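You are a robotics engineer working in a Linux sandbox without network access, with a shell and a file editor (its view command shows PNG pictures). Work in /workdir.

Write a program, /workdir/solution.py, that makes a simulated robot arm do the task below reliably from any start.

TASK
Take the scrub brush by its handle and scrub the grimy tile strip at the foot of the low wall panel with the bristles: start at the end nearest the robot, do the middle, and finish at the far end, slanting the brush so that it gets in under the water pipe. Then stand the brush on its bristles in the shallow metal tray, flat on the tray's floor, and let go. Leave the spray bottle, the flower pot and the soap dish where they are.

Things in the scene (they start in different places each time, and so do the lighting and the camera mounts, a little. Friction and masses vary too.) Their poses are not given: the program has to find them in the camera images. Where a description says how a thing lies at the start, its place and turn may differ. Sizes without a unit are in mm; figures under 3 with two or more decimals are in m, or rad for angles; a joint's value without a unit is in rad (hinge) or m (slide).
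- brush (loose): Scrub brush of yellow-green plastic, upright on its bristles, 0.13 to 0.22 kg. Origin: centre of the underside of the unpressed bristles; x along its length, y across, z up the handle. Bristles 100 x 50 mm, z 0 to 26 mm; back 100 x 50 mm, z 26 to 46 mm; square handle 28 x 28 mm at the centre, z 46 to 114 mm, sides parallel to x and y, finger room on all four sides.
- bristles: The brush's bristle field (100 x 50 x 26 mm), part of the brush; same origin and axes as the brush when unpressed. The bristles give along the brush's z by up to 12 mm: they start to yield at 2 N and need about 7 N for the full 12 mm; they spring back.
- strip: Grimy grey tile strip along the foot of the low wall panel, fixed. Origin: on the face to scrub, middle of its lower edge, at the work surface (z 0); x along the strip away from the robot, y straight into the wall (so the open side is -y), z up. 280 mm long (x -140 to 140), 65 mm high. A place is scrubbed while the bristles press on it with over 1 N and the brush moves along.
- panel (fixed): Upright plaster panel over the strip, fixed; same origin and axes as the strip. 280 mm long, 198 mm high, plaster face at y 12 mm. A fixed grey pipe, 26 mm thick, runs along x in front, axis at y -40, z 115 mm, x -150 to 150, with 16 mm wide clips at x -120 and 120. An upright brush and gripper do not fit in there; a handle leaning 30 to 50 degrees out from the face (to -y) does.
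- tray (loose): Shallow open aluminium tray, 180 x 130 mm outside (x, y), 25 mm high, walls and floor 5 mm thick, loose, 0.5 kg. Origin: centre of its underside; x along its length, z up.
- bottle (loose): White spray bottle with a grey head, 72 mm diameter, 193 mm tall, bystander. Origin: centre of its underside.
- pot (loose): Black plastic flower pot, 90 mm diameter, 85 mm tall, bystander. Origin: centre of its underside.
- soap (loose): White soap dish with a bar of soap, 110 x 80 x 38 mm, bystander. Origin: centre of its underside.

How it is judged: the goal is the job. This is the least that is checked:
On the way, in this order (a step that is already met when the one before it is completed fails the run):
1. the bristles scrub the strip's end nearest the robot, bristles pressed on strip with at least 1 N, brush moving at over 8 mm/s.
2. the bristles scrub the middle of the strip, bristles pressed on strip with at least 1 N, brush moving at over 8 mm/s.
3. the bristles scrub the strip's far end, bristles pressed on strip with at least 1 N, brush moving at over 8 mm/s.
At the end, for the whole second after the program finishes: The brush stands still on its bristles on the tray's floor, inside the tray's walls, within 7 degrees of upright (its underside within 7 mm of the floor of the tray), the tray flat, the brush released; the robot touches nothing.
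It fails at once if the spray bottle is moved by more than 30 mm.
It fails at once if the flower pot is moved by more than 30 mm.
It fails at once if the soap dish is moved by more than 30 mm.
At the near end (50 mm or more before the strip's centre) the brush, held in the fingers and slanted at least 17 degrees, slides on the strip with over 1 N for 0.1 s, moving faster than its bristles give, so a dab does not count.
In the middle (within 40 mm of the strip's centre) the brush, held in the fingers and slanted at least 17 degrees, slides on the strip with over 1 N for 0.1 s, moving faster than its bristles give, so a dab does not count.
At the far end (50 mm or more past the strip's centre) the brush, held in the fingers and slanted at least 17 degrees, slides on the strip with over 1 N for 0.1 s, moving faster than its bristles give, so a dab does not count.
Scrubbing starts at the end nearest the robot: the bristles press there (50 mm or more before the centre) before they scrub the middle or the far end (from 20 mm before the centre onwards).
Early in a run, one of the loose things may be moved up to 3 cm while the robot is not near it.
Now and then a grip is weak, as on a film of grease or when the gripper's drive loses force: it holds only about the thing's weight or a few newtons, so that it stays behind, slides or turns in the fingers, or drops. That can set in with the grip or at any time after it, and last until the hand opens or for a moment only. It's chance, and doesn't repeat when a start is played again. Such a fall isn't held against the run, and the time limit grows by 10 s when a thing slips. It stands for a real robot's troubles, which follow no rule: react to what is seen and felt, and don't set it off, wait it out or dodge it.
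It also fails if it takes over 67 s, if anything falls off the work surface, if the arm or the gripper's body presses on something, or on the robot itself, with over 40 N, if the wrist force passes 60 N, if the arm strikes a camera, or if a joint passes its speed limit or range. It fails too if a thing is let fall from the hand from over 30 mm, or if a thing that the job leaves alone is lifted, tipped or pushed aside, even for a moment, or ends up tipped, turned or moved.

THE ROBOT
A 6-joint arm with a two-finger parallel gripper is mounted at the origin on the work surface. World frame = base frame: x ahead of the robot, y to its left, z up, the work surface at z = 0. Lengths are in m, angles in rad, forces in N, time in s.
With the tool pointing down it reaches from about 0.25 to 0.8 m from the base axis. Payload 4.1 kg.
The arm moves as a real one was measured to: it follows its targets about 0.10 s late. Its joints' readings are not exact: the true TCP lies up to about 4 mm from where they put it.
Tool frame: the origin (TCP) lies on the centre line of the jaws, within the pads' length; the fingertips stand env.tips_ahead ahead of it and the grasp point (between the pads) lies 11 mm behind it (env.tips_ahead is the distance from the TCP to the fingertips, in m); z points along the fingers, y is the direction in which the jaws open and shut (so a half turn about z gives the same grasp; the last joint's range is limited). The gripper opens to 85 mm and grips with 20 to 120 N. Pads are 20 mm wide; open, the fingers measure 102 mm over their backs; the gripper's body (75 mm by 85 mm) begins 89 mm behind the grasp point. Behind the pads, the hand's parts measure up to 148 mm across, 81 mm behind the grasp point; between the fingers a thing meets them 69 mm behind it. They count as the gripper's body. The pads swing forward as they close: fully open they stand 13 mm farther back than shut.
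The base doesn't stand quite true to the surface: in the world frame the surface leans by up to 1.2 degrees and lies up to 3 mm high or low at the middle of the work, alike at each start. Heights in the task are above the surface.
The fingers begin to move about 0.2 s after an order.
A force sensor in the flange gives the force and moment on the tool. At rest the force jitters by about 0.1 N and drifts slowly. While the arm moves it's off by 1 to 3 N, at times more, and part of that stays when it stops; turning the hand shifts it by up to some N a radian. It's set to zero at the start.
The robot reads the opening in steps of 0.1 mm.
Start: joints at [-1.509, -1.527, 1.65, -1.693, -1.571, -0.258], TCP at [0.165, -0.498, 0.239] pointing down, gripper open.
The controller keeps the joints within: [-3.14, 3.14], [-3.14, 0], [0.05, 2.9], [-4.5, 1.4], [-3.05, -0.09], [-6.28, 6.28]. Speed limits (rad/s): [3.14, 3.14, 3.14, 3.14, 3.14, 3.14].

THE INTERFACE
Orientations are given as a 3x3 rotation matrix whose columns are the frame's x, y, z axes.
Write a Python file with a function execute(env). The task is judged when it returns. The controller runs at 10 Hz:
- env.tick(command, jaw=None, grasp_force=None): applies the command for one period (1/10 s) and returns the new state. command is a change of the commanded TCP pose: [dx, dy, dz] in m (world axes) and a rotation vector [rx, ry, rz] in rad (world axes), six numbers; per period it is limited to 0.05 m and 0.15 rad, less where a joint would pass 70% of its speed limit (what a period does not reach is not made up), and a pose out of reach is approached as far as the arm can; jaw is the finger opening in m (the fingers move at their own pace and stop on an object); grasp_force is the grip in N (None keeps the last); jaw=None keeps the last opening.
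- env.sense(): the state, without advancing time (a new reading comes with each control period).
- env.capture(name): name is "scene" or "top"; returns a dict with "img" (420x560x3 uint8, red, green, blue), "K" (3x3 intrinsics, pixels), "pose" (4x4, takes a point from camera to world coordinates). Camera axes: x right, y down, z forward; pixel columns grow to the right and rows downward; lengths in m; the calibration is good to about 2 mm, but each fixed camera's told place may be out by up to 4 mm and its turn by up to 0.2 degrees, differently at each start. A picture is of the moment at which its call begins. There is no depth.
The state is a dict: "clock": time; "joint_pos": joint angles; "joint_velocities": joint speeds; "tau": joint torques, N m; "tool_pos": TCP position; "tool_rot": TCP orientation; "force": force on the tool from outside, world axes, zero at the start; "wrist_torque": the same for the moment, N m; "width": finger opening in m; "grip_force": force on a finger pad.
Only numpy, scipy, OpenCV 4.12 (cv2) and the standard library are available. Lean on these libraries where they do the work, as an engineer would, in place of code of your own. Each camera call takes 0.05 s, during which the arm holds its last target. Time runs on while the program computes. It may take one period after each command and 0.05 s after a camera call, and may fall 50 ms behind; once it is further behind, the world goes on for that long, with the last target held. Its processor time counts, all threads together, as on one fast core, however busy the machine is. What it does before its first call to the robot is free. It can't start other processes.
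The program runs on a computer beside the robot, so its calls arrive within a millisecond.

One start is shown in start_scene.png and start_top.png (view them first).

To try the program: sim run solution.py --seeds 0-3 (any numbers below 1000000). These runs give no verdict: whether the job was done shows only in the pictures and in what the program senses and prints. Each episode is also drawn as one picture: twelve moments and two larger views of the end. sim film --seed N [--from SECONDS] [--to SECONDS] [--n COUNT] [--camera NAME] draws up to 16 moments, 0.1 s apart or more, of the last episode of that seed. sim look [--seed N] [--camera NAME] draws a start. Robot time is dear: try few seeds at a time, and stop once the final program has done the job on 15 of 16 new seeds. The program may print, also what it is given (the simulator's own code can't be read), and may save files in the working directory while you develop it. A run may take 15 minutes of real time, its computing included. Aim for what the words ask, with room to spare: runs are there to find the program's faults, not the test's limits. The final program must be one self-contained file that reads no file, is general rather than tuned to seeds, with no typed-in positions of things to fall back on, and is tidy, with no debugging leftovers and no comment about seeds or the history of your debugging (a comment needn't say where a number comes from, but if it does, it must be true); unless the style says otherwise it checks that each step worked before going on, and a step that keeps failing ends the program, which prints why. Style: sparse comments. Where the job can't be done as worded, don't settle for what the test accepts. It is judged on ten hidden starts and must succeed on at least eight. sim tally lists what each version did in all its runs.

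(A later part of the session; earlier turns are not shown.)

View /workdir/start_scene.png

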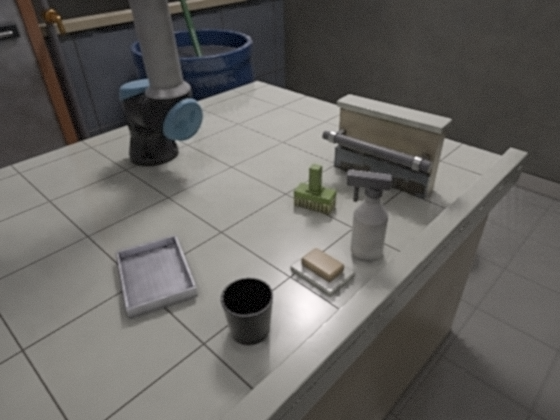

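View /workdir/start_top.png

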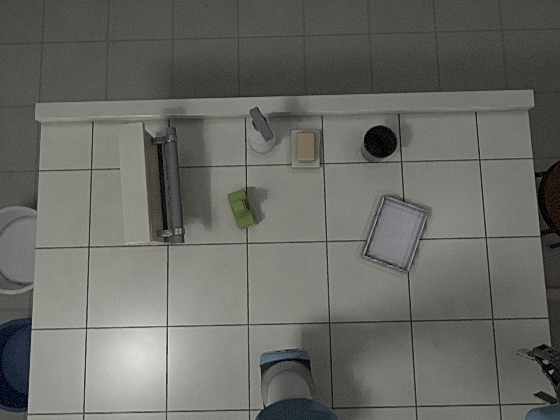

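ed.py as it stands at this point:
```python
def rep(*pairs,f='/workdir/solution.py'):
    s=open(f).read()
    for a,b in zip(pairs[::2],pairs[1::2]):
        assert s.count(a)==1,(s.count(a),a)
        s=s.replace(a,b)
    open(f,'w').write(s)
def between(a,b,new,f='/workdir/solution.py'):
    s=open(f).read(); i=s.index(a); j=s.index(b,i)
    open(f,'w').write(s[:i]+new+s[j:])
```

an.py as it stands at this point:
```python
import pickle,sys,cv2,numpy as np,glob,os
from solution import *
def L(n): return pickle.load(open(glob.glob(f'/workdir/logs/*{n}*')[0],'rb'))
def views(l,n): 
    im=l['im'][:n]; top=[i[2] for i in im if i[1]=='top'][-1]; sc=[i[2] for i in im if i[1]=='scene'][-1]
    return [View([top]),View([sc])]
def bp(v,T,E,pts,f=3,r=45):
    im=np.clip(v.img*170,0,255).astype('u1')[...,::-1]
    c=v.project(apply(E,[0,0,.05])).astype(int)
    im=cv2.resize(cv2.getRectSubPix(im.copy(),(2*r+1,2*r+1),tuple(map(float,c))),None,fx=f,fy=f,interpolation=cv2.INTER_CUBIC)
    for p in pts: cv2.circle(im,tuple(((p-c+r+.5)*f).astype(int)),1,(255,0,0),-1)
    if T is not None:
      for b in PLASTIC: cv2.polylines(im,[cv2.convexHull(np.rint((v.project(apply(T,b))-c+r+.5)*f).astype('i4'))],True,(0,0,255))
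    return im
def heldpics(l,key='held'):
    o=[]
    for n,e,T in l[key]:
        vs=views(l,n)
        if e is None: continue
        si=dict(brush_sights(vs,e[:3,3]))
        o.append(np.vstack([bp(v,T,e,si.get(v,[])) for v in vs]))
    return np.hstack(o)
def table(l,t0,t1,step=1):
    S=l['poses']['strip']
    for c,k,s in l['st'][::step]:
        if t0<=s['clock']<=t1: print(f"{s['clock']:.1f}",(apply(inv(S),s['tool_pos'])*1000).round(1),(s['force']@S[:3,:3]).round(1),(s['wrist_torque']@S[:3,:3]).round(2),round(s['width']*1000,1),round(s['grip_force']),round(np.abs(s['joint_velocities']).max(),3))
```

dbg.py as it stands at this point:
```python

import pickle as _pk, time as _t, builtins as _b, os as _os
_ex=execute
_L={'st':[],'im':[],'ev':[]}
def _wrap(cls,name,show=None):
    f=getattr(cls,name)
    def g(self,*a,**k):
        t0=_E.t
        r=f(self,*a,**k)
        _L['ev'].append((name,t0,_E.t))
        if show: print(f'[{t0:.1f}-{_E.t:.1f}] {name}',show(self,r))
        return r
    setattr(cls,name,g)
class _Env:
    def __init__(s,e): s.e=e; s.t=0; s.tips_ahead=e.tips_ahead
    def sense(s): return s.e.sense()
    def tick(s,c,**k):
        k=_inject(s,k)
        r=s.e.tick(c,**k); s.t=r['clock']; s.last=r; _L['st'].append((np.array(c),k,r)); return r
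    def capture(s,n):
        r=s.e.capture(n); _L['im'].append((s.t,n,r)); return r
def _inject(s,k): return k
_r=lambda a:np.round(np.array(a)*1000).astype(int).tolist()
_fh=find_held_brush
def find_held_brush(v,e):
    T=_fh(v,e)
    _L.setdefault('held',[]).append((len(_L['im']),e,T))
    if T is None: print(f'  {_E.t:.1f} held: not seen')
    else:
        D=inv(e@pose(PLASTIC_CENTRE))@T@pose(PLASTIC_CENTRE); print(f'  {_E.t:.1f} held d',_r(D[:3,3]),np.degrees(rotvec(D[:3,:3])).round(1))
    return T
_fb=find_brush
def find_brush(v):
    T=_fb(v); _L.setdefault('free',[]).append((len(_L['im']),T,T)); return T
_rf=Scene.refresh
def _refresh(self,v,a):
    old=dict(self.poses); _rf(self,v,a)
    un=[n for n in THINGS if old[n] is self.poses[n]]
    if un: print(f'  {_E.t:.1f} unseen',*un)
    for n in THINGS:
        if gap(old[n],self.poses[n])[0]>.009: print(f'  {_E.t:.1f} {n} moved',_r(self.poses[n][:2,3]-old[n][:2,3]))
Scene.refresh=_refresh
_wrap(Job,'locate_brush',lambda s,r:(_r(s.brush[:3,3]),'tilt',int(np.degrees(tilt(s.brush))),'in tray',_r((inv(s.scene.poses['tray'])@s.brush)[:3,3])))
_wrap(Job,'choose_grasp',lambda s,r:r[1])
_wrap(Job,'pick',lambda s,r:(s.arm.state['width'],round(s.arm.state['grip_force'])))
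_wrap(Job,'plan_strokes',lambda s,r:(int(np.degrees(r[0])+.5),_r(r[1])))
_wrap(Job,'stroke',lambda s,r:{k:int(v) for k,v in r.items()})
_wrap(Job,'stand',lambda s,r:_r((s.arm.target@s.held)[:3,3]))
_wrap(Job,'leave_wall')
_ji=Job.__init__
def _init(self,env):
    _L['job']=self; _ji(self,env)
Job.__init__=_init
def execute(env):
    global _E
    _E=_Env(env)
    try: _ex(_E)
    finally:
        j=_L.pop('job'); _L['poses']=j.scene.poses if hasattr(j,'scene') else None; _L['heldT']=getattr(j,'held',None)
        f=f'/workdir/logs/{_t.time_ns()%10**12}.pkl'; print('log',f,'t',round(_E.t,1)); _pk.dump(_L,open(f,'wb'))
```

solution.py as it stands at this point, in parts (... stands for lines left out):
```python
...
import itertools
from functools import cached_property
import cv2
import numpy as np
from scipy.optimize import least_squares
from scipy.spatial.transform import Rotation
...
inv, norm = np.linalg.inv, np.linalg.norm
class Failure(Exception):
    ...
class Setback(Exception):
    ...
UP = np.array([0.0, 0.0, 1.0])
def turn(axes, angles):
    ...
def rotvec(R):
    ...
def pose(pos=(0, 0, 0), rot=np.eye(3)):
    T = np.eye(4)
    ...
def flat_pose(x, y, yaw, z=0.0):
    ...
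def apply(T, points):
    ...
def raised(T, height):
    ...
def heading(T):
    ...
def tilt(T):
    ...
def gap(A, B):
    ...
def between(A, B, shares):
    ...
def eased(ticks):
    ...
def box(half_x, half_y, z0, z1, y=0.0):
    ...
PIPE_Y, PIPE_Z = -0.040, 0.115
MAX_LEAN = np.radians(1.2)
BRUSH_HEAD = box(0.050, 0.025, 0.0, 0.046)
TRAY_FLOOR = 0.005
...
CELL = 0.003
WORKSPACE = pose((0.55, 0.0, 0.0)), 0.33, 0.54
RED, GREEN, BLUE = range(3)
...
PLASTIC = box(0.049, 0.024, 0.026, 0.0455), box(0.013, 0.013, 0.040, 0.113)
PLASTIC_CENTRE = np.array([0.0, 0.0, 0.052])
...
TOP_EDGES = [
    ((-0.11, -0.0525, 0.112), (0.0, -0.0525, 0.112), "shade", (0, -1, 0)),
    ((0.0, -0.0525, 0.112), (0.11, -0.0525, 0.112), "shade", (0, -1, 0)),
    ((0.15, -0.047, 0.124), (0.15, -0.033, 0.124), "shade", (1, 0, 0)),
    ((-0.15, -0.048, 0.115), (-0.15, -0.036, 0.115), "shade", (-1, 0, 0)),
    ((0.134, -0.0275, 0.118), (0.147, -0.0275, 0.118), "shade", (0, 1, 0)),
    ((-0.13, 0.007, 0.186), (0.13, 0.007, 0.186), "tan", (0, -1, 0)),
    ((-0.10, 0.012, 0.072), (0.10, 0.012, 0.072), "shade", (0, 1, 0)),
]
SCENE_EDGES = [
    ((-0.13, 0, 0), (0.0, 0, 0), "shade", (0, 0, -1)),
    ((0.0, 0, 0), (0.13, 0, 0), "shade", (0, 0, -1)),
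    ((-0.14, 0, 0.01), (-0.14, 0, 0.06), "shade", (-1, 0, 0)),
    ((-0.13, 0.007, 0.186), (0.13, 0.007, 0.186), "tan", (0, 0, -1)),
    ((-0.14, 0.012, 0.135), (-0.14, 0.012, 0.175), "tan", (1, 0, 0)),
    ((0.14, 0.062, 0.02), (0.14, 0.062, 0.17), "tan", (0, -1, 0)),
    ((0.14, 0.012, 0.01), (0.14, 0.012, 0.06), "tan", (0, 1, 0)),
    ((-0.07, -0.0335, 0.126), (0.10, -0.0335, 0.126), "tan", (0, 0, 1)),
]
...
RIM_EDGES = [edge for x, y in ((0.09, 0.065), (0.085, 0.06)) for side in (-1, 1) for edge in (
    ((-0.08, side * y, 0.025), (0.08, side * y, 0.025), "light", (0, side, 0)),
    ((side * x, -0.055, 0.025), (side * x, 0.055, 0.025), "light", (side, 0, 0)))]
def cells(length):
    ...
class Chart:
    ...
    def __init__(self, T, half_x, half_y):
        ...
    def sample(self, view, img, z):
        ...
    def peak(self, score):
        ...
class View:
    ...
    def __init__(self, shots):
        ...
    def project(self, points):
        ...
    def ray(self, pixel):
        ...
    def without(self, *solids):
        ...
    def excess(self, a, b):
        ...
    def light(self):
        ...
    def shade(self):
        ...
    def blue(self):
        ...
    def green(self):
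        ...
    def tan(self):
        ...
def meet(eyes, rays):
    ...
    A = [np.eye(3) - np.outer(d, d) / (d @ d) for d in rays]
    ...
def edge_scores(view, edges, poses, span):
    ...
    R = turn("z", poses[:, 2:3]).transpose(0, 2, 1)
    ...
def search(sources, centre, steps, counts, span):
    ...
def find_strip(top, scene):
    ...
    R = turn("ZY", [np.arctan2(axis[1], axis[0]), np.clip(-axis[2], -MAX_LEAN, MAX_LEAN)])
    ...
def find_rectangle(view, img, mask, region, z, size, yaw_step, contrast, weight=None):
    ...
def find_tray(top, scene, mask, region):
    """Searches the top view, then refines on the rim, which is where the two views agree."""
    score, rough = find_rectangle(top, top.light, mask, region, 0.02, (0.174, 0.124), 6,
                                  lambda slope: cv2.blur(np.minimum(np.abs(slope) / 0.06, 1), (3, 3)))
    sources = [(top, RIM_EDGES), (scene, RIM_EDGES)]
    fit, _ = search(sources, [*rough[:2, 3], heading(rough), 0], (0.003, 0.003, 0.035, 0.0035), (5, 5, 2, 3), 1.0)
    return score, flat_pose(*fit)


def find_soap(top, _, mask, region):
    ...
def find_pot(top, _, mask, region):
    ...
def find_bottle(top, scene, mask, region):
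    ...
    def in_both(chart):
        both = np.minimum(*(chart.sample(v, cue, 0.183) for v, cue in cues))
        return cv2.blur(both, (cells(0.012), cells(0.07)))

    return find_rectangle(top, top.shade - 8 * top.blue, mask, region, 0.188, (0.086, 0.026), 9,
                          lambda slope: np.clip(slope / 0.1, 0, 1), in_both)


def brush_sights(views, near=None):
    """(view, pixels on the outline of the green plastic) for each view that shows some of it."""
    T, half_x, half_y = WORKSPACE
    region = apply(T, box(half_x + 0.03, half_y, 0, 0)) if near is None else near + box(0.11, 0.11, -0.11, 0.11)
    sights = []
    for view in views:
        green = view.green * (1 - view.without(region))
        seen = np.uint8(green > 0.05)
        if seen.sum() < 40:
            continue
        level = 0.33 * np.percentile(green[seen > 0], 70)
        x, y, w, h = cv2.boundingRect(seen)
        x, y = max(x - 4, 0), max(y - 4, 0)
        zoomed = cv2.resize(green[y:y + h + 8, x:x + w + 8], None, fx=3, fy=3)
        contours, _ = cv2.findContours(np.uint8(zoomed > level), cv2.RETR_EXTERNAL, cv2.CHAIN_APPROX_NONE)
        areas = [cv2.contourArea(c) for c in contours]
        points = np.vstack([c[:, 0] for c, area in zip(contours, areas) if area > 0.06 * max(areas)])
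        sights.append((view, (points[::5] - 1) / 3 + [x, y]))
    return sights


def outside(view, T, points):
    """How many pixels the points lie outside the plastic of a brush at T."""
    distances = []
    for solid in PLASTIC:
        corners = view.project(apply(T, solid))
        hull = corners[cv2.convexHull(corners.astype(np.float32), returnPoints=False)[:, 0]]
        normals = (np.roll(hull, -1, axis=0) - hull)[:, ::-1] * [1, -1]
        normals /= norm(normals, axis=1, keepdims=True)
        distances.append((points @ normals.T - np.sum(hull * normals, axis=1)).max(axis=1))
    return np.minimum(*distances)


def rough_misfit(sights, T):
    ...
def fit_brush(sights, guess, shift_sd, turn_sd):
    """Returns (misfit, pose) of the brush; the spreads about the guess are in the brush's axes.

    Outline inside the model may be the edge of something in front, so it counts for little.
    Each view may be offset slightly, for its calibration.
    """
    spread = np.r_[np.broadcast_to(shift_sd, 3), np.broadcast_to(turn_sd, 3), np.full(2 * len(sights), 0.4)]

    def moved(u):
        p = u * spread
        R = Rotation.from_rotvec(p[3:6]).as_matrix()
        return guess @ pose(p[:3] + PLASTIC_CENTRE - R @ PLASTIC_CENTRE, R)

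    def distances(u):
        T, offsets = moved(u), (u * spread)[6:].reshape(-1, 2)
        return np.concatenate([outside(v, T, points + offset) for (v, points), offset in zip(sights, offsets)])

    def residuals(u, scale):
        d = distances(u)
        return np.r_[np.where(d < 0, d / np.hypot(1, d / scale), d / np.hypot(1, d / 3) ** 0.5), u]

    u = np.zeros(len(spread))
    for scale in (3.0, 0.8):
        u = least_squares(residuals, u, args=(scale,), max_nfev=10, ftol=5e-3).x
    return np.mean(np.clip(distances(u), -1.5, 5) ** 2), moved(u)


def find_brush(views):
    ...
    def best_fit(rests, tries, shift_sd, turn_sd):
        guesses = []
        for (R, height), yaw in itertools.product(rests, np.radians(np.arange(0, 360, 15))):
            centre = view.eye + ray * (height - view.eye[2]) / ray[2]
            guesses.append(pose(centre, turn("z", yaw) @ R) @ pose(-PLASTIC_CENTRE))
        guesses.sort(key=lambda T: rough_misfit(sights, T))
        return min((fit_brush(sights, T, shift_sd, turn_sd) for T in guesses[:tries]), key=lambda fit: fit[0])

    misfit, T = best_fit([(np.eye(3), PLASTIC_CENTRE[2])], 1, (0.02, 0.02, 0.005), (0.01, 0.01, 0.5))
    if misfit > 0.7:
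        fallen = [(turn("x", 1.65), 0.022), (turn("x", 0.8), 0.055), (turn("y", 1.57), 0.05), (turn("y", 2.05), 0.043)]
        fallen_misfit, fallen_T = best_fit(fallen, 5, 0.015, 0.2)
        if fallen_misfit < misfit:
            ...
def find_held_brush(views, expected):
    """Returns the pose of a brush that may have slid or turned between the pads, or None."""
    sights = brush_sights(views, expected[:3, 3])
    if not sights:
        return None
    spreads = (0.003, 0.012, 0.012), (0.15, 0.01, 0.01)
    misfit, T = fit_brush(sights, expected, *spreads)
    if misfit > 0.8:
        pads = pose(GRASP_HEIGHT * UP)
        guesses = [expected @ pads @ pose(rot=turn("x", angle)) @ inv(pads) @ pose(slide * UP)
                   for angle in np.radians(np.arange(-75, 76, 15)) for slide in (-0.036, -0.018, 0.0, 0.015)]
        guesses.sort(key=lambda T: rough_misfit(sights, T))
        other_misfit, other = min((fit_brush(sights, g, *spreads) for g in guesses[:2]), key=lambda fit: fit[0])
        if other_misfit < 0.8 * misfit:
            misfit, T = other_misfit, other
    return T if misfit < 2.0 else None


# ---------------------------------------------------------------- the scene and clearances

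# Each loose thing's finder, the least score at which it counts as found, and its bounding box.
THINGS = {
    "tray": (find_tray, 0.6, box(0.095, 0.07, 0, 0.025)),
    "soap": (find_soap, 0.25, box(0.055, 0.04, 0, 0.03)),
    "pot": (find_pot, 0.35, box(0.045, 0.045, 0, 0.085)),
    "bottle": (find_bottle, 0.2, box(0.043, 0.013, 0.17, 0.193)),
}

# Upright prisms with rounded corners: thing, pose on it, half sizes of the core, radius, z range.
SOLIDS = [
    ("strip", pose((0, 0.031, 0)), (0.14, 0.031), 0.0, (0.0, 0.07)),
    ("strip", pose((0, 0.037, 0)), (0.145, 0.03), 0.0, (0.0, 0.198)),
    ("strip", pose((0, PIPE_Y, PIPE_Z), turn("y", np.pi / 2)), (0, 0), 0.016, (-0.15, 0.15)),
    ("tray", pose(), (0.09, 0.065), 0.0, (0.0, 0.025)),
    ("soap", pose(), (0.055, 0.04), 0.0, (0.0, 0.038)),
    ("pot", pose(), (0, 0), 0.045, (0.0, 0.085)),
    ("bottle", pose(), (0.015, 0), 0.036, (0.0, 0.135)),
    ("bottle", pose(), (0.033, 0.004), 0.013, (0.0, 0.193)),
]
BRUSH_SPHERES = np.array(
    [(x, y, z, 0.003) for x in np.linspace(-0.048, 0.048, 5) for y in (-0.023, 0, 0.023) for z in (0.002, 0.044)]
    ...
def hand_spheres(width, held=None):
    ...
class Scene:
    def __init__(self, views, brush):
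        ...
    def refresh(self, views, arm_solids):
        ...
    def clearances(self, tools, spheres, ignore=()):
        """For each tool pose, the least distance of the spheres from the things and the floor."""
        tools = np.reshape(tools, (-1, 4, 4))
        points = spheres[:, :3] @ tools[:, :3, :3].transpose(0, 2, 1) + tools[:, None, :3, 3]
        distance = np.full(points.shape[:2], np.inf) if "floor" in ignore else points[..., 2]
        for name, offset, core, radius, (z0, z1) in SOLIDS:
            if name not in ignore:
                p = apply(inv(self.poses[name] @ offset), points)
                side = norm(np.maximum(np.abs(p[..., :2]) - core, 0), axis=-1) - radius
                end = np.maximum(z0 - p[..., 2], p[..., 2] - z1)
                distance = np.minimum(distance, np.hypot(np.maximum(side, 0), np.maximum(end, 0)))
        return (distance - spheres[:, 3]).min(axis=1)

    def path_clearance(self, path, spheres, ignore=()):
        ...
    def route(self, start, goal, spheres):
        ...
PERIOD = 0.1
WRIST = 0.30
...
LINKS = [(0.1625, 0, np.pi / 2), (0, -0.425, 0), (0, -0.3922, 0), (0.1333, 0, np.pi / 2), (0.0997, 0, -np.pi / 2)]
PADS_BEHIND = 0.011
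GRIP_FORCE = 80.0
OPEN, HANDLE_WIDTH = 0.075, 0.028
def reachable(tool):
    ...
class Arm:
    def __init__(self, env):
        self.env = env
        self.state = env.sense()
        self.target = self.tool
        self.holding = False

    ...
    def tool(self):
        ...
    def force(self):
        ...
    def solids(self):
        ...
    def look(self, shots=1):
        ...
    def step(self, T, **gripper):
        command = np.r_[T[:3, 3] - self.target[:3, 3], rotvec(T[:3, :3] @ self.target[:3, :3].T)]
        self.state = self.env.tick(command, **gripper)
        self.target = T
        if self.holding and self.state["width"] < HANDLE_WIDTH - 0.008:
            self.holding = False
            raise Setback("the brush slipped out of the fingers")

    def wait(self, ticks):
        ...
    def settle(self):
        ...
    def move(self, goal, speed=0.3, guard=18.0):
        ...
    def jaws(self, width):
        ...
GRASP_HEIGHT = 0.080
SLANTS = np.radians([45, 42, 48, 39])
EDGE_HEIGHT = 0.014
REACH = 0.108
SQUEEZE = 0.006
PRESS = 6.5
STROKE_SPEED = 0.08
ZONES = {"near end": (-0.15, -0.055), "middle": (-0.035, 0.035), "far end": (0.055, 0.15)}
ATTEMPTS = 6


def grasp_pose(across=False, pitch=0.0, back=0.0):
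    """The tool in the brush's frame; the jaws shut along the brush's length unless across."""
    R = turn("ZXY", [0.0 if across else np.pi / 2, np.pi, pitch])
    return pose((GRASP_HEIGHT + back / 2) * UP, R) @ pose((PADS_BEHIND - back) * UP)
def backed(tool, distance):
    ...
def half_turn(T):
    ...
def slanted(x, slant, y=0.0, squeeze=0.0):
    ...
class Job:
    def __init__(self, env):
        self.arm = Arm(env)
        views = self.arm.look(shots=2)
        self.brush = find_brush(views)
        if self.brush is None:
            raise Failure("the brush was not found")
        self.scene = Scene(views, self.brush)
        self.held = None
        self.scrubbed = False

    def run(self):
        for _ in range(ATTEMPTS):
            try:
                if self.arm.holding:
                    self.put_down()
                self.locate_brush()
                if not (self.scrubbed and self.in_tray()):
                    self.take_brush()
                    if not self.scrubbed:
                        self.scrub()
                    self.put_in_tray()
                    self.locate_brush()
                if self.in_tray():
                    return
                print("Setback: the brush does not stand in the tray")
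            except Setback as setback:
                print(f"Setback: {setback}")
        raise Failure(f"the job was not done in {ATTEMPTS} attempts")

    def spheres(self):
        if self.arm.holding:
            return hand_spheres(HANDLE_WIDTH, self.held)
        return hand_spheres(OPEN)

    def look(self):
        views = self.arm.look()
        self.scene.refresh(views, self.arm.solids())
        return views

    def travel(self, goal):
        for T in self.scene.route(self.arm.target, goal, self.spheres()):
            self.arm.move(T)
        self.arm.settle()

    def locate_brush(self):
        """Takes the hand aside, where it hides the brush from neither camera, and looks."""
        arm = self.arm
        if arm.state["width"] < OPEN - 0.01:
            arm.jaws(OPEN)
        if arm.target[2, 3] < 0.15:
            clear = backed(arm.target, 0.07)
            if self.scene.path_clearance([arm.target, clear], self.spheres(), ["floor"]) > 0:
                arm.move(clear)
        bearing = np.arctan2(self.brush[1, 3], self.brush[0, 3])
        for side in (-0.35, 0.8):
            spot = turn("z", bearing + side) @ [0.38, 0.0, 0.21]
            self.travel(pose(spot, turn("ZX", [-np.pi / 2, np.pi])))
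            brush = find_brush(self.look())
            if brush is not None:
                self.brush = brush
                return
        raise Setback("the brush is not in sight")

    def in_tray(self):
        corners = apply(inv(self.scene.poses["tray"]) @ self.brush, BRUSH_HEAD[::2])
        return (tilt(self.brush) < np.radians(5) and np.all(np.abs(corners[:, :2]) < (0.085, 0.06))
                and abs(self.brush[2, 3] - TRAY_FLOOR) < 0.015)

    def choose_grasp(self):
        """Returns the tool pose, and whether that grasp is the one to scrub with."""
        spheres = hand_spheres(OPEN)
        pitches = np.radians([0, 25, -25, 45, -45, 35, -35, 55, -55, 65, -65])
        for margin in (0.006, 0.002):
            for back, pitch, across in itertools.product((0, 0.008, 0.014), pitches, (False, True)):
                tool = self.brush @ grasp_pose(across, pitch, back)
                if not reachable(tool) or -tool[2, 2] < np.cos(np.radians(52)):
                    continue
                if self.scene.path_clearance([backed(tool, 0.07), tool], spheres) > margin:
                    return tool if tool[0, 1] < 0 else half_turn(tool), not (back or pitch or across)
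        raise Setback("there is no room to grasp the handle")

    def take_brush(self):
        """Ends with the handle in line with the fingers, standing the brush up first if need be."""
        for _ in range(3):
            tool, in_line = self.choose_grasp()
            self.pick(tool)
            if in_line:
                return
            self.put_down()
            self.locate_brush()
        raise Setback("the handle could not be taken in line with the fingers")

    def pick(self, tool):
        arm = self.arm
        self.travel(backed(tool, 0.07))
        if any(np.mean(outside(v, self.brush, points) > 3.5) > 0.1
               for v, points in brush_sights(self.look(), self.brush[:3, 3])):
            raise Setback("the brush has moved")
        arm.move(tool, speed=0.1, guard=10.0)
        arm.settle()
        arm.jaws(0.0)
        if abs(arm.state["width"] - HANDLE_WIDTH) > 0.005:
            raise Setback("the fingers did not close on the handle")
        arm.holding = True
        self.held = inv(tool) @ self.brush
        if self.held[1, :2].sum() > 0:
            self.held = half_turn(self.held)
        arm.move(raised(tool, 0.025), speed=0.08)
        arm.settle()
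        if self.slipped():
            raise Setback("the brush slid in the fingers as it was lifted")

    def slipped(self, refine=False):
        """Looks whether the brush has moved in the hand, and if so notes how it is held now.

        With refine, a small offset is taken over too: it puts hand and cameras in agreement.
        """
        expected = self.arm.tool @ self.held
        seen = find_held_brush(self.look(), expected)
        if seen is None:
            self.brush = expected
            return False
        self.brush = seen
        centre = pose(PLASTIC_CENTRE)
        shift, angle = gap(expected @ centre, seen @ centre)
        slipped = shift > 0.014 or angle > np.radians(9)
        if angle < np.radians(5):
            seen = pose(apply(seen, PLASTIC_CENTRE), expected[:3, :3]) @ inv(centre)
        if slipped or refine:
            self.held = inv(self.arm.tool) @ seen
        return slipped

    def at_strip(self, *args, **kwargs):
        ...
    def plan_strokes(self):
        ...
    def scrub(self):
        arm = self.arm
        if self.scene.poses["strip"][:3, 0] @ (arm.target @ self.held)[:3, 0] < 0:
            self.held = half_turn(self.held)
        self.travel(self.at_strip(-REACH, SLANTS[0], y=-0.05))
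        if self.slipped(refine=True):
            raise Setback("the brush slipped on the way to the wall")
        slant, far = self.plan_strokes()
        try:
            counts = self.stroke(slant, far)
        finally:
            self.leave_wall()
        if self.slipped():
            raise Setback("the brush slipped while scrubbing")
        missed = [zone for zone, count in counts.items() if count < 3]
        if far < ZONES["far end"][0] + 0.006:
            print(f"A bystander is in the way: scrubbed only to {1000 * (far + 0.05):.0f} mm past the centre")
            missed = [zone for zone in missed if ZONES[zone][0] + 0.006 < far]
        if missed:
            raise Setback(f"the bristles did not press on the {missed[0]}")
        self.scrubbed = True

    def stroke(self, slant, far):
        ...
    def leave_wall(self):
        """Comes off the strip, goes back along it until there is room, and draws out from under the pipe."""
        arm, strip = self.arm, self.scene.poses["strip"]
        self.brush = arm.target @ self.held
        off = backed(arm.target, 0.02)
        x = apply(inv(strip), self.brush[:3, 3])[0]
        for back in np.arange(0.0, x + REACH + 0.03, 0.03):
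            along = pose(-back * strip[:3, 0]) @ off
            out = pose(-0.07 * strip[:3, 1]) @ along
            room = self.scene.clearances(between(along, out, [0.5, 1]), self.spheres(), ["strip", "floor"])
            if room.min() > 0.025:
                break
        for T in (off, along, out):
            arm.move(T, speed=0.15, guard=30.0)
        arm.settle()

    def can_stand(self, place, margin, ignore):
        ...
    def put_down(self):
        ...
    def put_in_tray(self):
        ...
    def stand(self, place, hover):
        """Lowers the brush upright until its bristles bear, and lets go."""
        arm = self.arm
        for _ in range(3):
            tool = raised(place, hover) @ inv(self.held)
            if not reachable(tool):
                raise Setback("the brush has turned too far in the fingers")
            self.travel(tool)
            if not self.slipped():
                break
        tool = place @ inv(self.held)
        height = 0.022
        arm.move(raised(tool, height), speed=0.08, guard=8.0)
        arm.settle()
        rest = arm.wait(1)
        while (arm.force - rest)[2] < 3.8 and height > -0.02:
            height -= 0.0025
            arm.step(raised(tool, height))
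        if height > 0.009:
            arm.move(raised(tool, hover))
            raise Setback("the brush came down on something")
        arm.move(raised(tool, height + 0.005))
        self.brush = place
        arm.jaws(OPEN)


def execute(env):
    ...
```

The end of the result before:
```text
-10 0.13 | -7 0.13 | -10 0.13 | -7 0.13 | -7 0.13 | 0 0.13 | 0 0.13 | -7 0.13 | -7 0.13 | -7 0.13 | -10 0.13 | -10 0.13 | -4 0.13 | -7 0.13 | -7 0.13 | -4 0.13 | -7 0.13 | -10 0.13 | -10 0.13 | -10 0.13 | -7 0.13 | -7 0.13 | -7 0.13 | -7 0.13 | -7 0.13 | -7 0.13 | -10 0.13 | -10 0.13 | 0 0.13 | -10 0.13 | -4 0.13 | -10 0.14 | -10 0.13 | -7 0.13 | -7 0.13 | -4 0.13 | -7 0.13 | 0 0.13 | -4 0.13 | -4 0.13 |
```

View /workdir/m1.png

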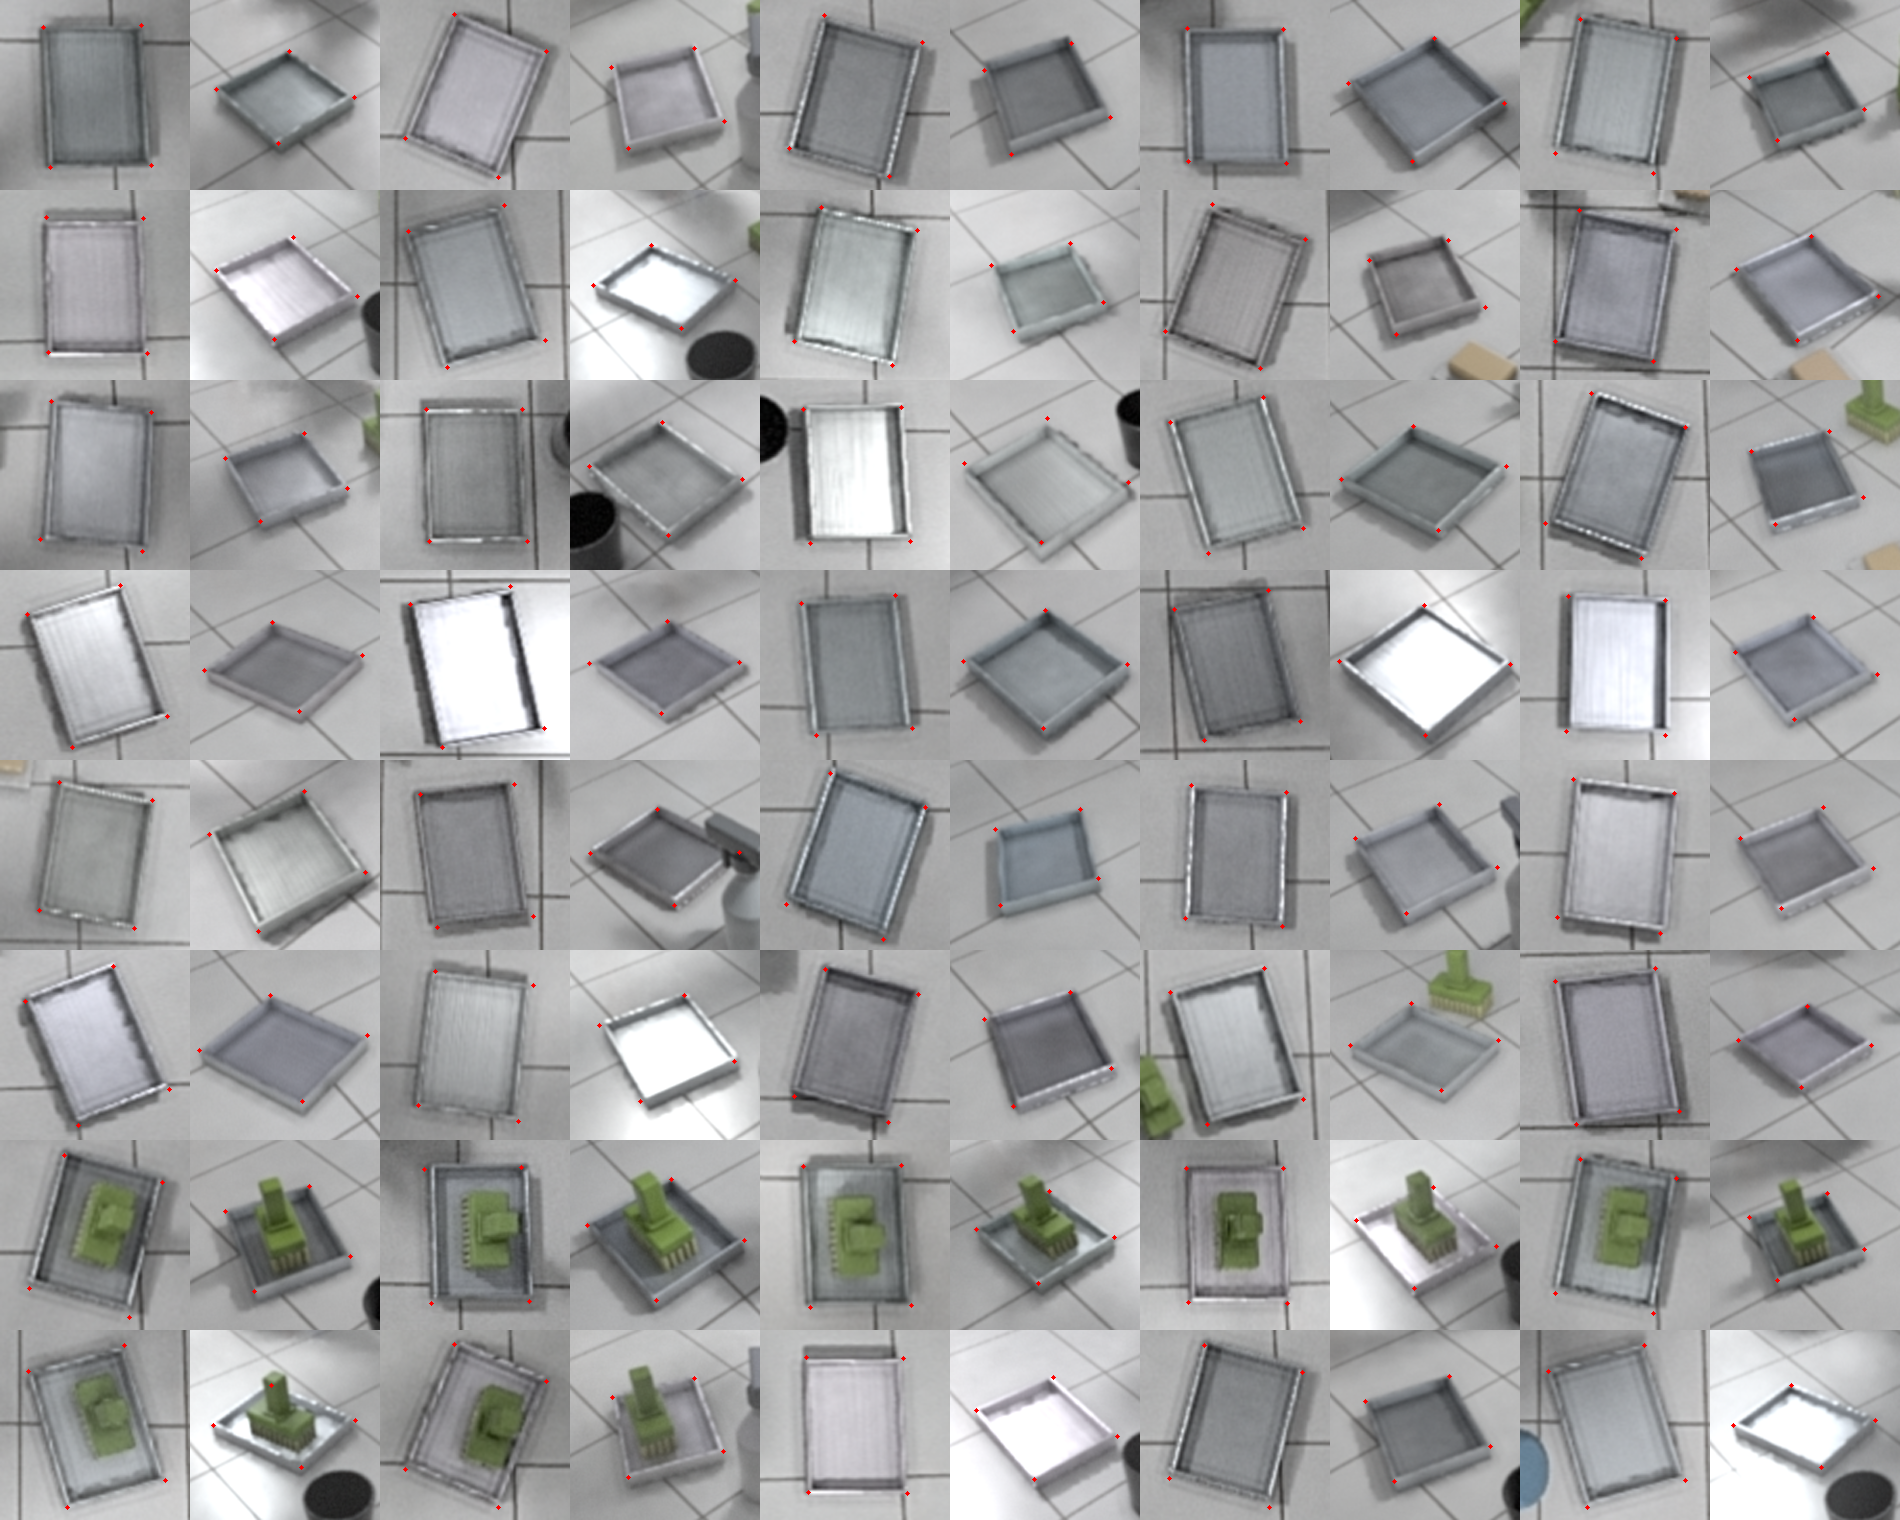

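```bash
cd /workdir; python3 - <<'E'
from ed import *
rep('    return score, flat_pose(*fit)\n','    return score, flat_pose(*fit[:3], z=fit[3] / 2)\n',
'"""Searches the top view, then refines on the rim, which is where the two views agree."""','"""Searches the top view, then refines on the rim in both; the noisy height counts half."""',
'''    Each view may be offset slightly, for its calibration. Returns''' if 0 else '    Each view may be offset slightly, for its calibration.','    Each view may be offset slightly, for its calibration, and its outline swollen or shrunk.',
'np.full(2 * len(sights), 0.4)]','np.tile((0.4, 0.4, 0.25), len(sights))]',
'''        T, offsets = moved(u), (u * spread)[6:].reshape(-1, 2)
        return np.concatenate([outside(v, T, points + offset) for (v, points), offset in zip(sights, offsets)])
''','''        T, errors = moved(u), (u * spread)[6:].reshape(-1, 3)
        return np.concatenate([outside(v, T, points + e[:2]) - e[2] for (v, points), e in zip(sights, errors)])
''',
'        if fallen_misfit < misfit:','        if fallen_misfit < 0.8 * misfit:')
between('def brush_sights','def outside','''def greenness(view, near=None):
    """An image that is over 1 on the brush's plastic; near is a point to look around."""
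    T, half_x, half_y = WORKSPACE
    region = apply(T, box(half_x + 0.03, half_y, 0, 0)) if near is None else near + box(0.11, 0.11, -0.11, 0.11)
    green = view.green * (1 - view.without(region))
    plain = green[green > 0.05]
    return green / (0.33 * np.percentile(plain, 70)) if len(plain) > 40 else np.zeros_like(green)


def brush_sights(views, near=None):
    """(view, pixels on the outline of the plastic) for each view that shows some of it."""
    sights = []
    for view in views:
        green = greenness(view, near)
        x, y, w, h = cv2.boundingRect(np.uint8(green > 1.5))
        if w == 0:
            continue
        x, y = max(x - 4, 0), max(y - 4, 0)
        zoomed = cv2.resize(green[y:y + h + 8, x:x + w + 8], None, fx=3, fy=3)
        contours, _ = cv2.findContours(np.uint8(zoomed > 1), cv2.RETR_EXTERNAL, cv2.CHAIN_APPROX_NONE)
        areas = [cv2.contourArea(c) for c in contours]
        points = np.vstack([c[:, 0] for c, area in zip(contours, areas) if area >= 0.06 * max(areas)])
        sights.append((view, (points[::5] - 1) / 3 + [x, y]))
    return sights


def brush_moved(old_views, new_views, near):
    """Whether the plastic shows where it did not before; the hand can only hide it."""
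    for old, new in zip(old_views, new_views):
        before, now = greenness(old, near) > 0.7, greenness(new, near) > 1.5
        if np.sum(now & ~before) > 10 + 0.02 * now.sum():
            return True
    return False


''')
rep('''    ("tray", pose(), (0.09''','''    ("brush", pose(), (0.05, 0.025), 0.0, (0.0, 0.046)),
    ("brush", pose(), (0.014, 0.014), 0.0, (0.046, 0.114)),
    ("tray", pose(), (0.09''',
'            if name not in ignore:','            if name in self.poses and name not in ignore:',
'''        self.holding = False

    @property
    def tool''','''        self.holding = self.firm = False

    @property
    def tool''',
'''            self.holding = False
            raise Setback("the brush slipped out of the fingers")
''','''            self.holding = self.firm = False
            raise Setback("the brush slipped out of the fingers")
        if self.firm and self.state["grip_force"] < GRIP_FORCE / 4:
            self.firm = False
            raise Setback("the grip has gone weak")
''',
'''        self.holding = False
        self.step(self.target, jaw''','''        self.holding = self.firm = False
        self.step(self.target, jaw''',
'ATTEMPTS = 6','ATTEMPTS = 8')
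between('    def run(self):','    def in_tray','''    def run(self):
        for _ in range(ATTEMPTS):
            try:
                self.attempt()
                return
            except Setback as setback:
                print(f"Setback: {setback}")
                if self.held is not None and not self.arm.holding:
                    self.brush, self.held = self.arm.tool @ self.held, None
        raise Failure(f"the job was not done in {ATTEMPTS} attempts")

    def attempt(self):
        """Carries on from whatever state the last attempt left."""
        if self.arm.holding:
            by_tray = norm((self.arm.target - self.scene.poses["tray"])[:2, 3]) < 0.15
            if self.scrubbed and by_tray:
                self.put_in_tray()
            else:
                self.put_down()
        self.locate_brush()
        if self.scrubbed and self.in_tray():
            return
        self.take_brush()
        if not self.scrubbed:
            self.scrub()
        self.locate_tray()
        self.put_in_tray()
        self.locate_brush()
        if not self.in_tray():
            raise Setback("the brush does not stand in the tray")

    def spheres(self):
        return hand_spheres(HANDLE_WIDTH, self.held) if self.arm.holding else hand_spheres(OPEN)

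    def look(self):
        views = self.arm.look()
        self.scene.refresh(views, self.arm.solids())
        return views

    def travel(self, goal):
        for T in self.scene.route(self.arm.target, goal, self.spheres()):
            self.arm.move(T)
        self.arm.settle()

    def spots_aside(self, thing, turns, height):
        """Free tool poses near the base from which the arm does not hide the thing."""
        bearing = np.arctan2(thing[1, 3], thing[0, 3])
        spots = [pose(turn("z", bearing + t) @ [0.39, 0, height], turn("ZX", [-np.pi / 2, np.pi])) for t in turns]
        return [T for T in spots if self.scene.clearances(T, self.spheres())[0] > 0.02]

    def locate_brush(self):
        arm = self.arm
        clear = backed(arm.target, 0.07)
        if arm.target[2, 3] < 0.15 and self.scene.clearances(clear, self.spheres())[0] > 0:
            arm.move(clear)
        if arm.state["width"] < OPEN - 0.01:
            arm.jaws(OPEN)
        for spot in self.spots_aside(self.brush, (-0.35, -0.7, 0.8), 0.22):
            self.travel(spot)
            self.views = self.look()
            brush = find_brush(self.views)
            if brush is not None:
                self.brush = self.scene.poses["brush"] = brush
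                return
        raise Setback("the brush is not in sight")

    def locate_tray(self):
        spots = self.spots_aside(self.scene.poses["tray"], (0.8, 0.7, 0.6, -0.4), 0.12)
        if spots:
            self.travel(spots[0])
            if self.slipped():
                raise Setback("the brush slipped on the way to the tray")

''')
between('    def pick(self','    def slipped','''    def pick(self, tool):
        arm = self.arm
        self.travel(backed(tool, 0.07))
        del self.scene.poses["brush"]
        self.check_unmoved()
        arm.move(tool, speed=0.1, guard=10.0)
        arm.settle()
        self.check_unmoved()
        arm.jaws(0.0)
        if abs(arm.state["width"] - HANDLE_WIDTH) > 0.005 or arm.state["grip_force"] < GRIP_FORCE / 4:
            arm.jaws(OPEN)
            raise Setback("the fingers did not get a firm hold of the handle")
        arm.holding = arm.firm = True
        self.held = inv(tool) @ self.brush
        if self.held[1, 0] > 0:
            self.held = half_turn(self.held)
        arm.move(raised(tool, 0.025), speed=0.08)
        arm.settle()
        if self.slipped():
            raise Setback("the brush slid in the fingers as it was lifted")

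    def check_unmoved(self):
        if brush_moved(self.views, self.look(), self.brush[:3, 3]):
            raise Setback("the brush has been moved")

''')
rep('''        if self.scene.poses["strip"][:3, 0] @ (arm.target @ self.held)[:3, 0] < 0:
            self.held = half_turn(self.held)
        self.travel(self.at_strip''','''        self.travel(self.at_strip''',
'''        if self.held[1, 0] > 0:
            self.held = half_turn(self.held)
''','''        if self.brush[0, 0] < 0:
            self.held = half_turn(self.held)
''',
'''        arm = self.arm
        self.travel(self.at_strip''','''        self.travel(self.at_strip''',
'''        finally:
            self.leave_wall()
''','''        finally:
            if self.arm.holding:
                self.leave_wall()
''',
'[backed(tool, 0.07), tool], spheres) > margin','[backed(tool, 0.07), tool], spheres, ["brush"]) > margin',
'''        self.brush = place
        arm.jaws(OPEN)
''','''        arm.jaws(OPEN)
        self.brush = self.scene.poses["brush"] = place
        self.held = None
''',
'''        self.brush = arm.target @ self.held
        off = backed(arm.target, 0.02)
        x = apply(inv(strip), self.brush[:3, 3])[0]
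''','''        off = backed(arm.target, 0.02)
        x = (inv(strip) @ arm.target @ self.held)[0, 3]
''',
'''        views = self.arm.look(shots=2)
        self.brush = find_brush(views)
''','''        self.views = self.arm.look(shots=2)
        self.brush = find_brush(self.views)
''','Scene(views, self.brush)','Scene(self.views, self.brush)')
rep("lambda s,r:_r((s.arm.target@s.held)[:3,3])","lambda s,r:_r(s.arm.target[:3,3])",f='dbg.py')
E
cat > t6.py <<'E'
from an import *
import solution
for f in sorted(glob.glob('logs/*'),key=os.path.getmtime):
    l=pickle.load(open(f,'rb')); print(f)
    o=[]
    for n,e,_ in l['held']:
        vs=views(l,n); T=find_held_brush(vs,e); D=inv(e@pose(PLASTIC_CENTRE))@T@pose(PLASTIC_CENTRE)
        m=fit_brush(brush_sights(vs,e[:3,3]),e,(0.003, 0.012, 0.012), (0.15, 0.01, 0.01))[0]
        o.append(f"{(D[:3,3]*1000).round().astype(int)} {np.degrees(rotvec(D[:3,:3])[0]):.1f} m{m:.2f}")
    print('  ',' | '.join(o)); o=[]
    for n,_,_ in l['free']:
        vs=views(l,n); T=find_brush(vs); o.append(f"{np.degrees(tilt(T)):.1f} {T[2,3]*1000:.0f} m{fit_brush(brush_sights(vs),T,.005,.01)[0]:.2f}")
    print('  ',' | '.join(o))
    T=l['free'][1][1]; a,b=views(l,6),views(l,8)
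    print('  moved',brush_moved(a,b,T[:3,3]),[(int(np.sum((greenness(n,T[:3,3])>1.5)&~(greenness(o,T[:3,3])>.7))),int((greenness(n,T[:3,3])>1.5).sum())) for o,n in zip(a,b)])
E
python3 t6.py
```

```text
logs/3375453732.pkl
   [ 2 -4  4] -5.0 m0.87 | [ 0 10 -5] -1.3 m0.44 | [ 0  0 -1] -1.2 m0.43 | [ 1 -4  3] -2.8 m0.89 | [1 1 1] -4.0 m0.90 | [ 1  4 -3] -2.0 m0.41 | [-1  2  3] -2.5 m0.63 | [-1 -7 -3] -1.3 m0.83
   0.2 3 m0.28 | 0.2 3 m0.16 | 0.1 5 m0.21 | 0.1 5 m0.15
  moved False [(0, 0), (0, 879)]
logs/136560159480.pkl
   [2 0 2] -2.2 m0.89 | [ 2  2 -3] -2.0 m0.43 | [-1  5  5] -0.0 m0.81 | [ 0 -1  5] -5.0 m1.04
   0.2 6 m0.16 | 0.2 5 m0.16 | 0.2 9 m0.48
  moved False [(0, 408), (0, 684)]
logs/143401484003.pkl
   [  3 -13  -1] 4.4 m1.20 | [  2 -10  -3] -0.8 m0.48 | [0 3 3] -3.3 m0.83 | [ 1 -1  4] -1.5 m1.07
   0.4 2 m0.39 | 0.4 2 m0.36 | 0.5 4 m0.35
  moved False [(0, 86), (0, 537)]
logs/144635243971.pkl
   [0 0 1] -2.8 m0.85 | [1 3 2] -1.4 m0.78 | [0 1 2] -1.5 m0.71 | [-1 -2 -1] -2.4 m1.04
   0.3 -7 m0.18 | 0.2 -7 m0.11 | 0.3 -4 m0.52 | 0.4 -3 m0.50 | 0.3 -4 m0.54 | 0.1 -3 m0.47
  moved False [(0, 109), (0, 813)]
logs/150340566281.pkl
   [0 9 1] 2.3 m0.85 | [ 0 14  0] 3.2 m0.71 | [0 0 0] 0.4 m0.69 | [ 1 -4  3] 3.0 m0.78 | [ 0  0 -1] 1.7 m0.76 | [ 0  3 -3] -1.7 m0.42 | [-1  1  2] -1.2 m0.75 | [-2 -2  2] -1.2 m0.87
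   0.2 3 m0.11 | 0.1 3 m0.13 | 0.1 6 m0.14 | 0.2 5 m0.18
  moved False [(0, 0), (0, 761)]
logs/173976273705.pkl
   [ 0 -1 -2] 2.6 m0.96 | [2 2 0] -1.8 m0.51 | [-2  1  2] -3.4 m0.61 | [-1 -1  0] -3.7 m0.90
   0.3 -0 m0.37 | 0.3 -0 m0.36 | 0.2 -1 m0.43 | 0.3 4 m0.47
  moved True [(0, 0), (65, 616)]
logs/174712599058.pkl
   [ 0 -3  0] -0.8 m0.66 | [ 0  4 -1] -2.5 m0.49 | [-1  3  1] -2.1 m0.54 | [ 0 -4 -1] -1.5 m0.95
   0.1 2 m0.34 | 0.2 3 m0.19 | 0.7 4 m0.44
  moved False [(0, 0), (0, 855)]
```

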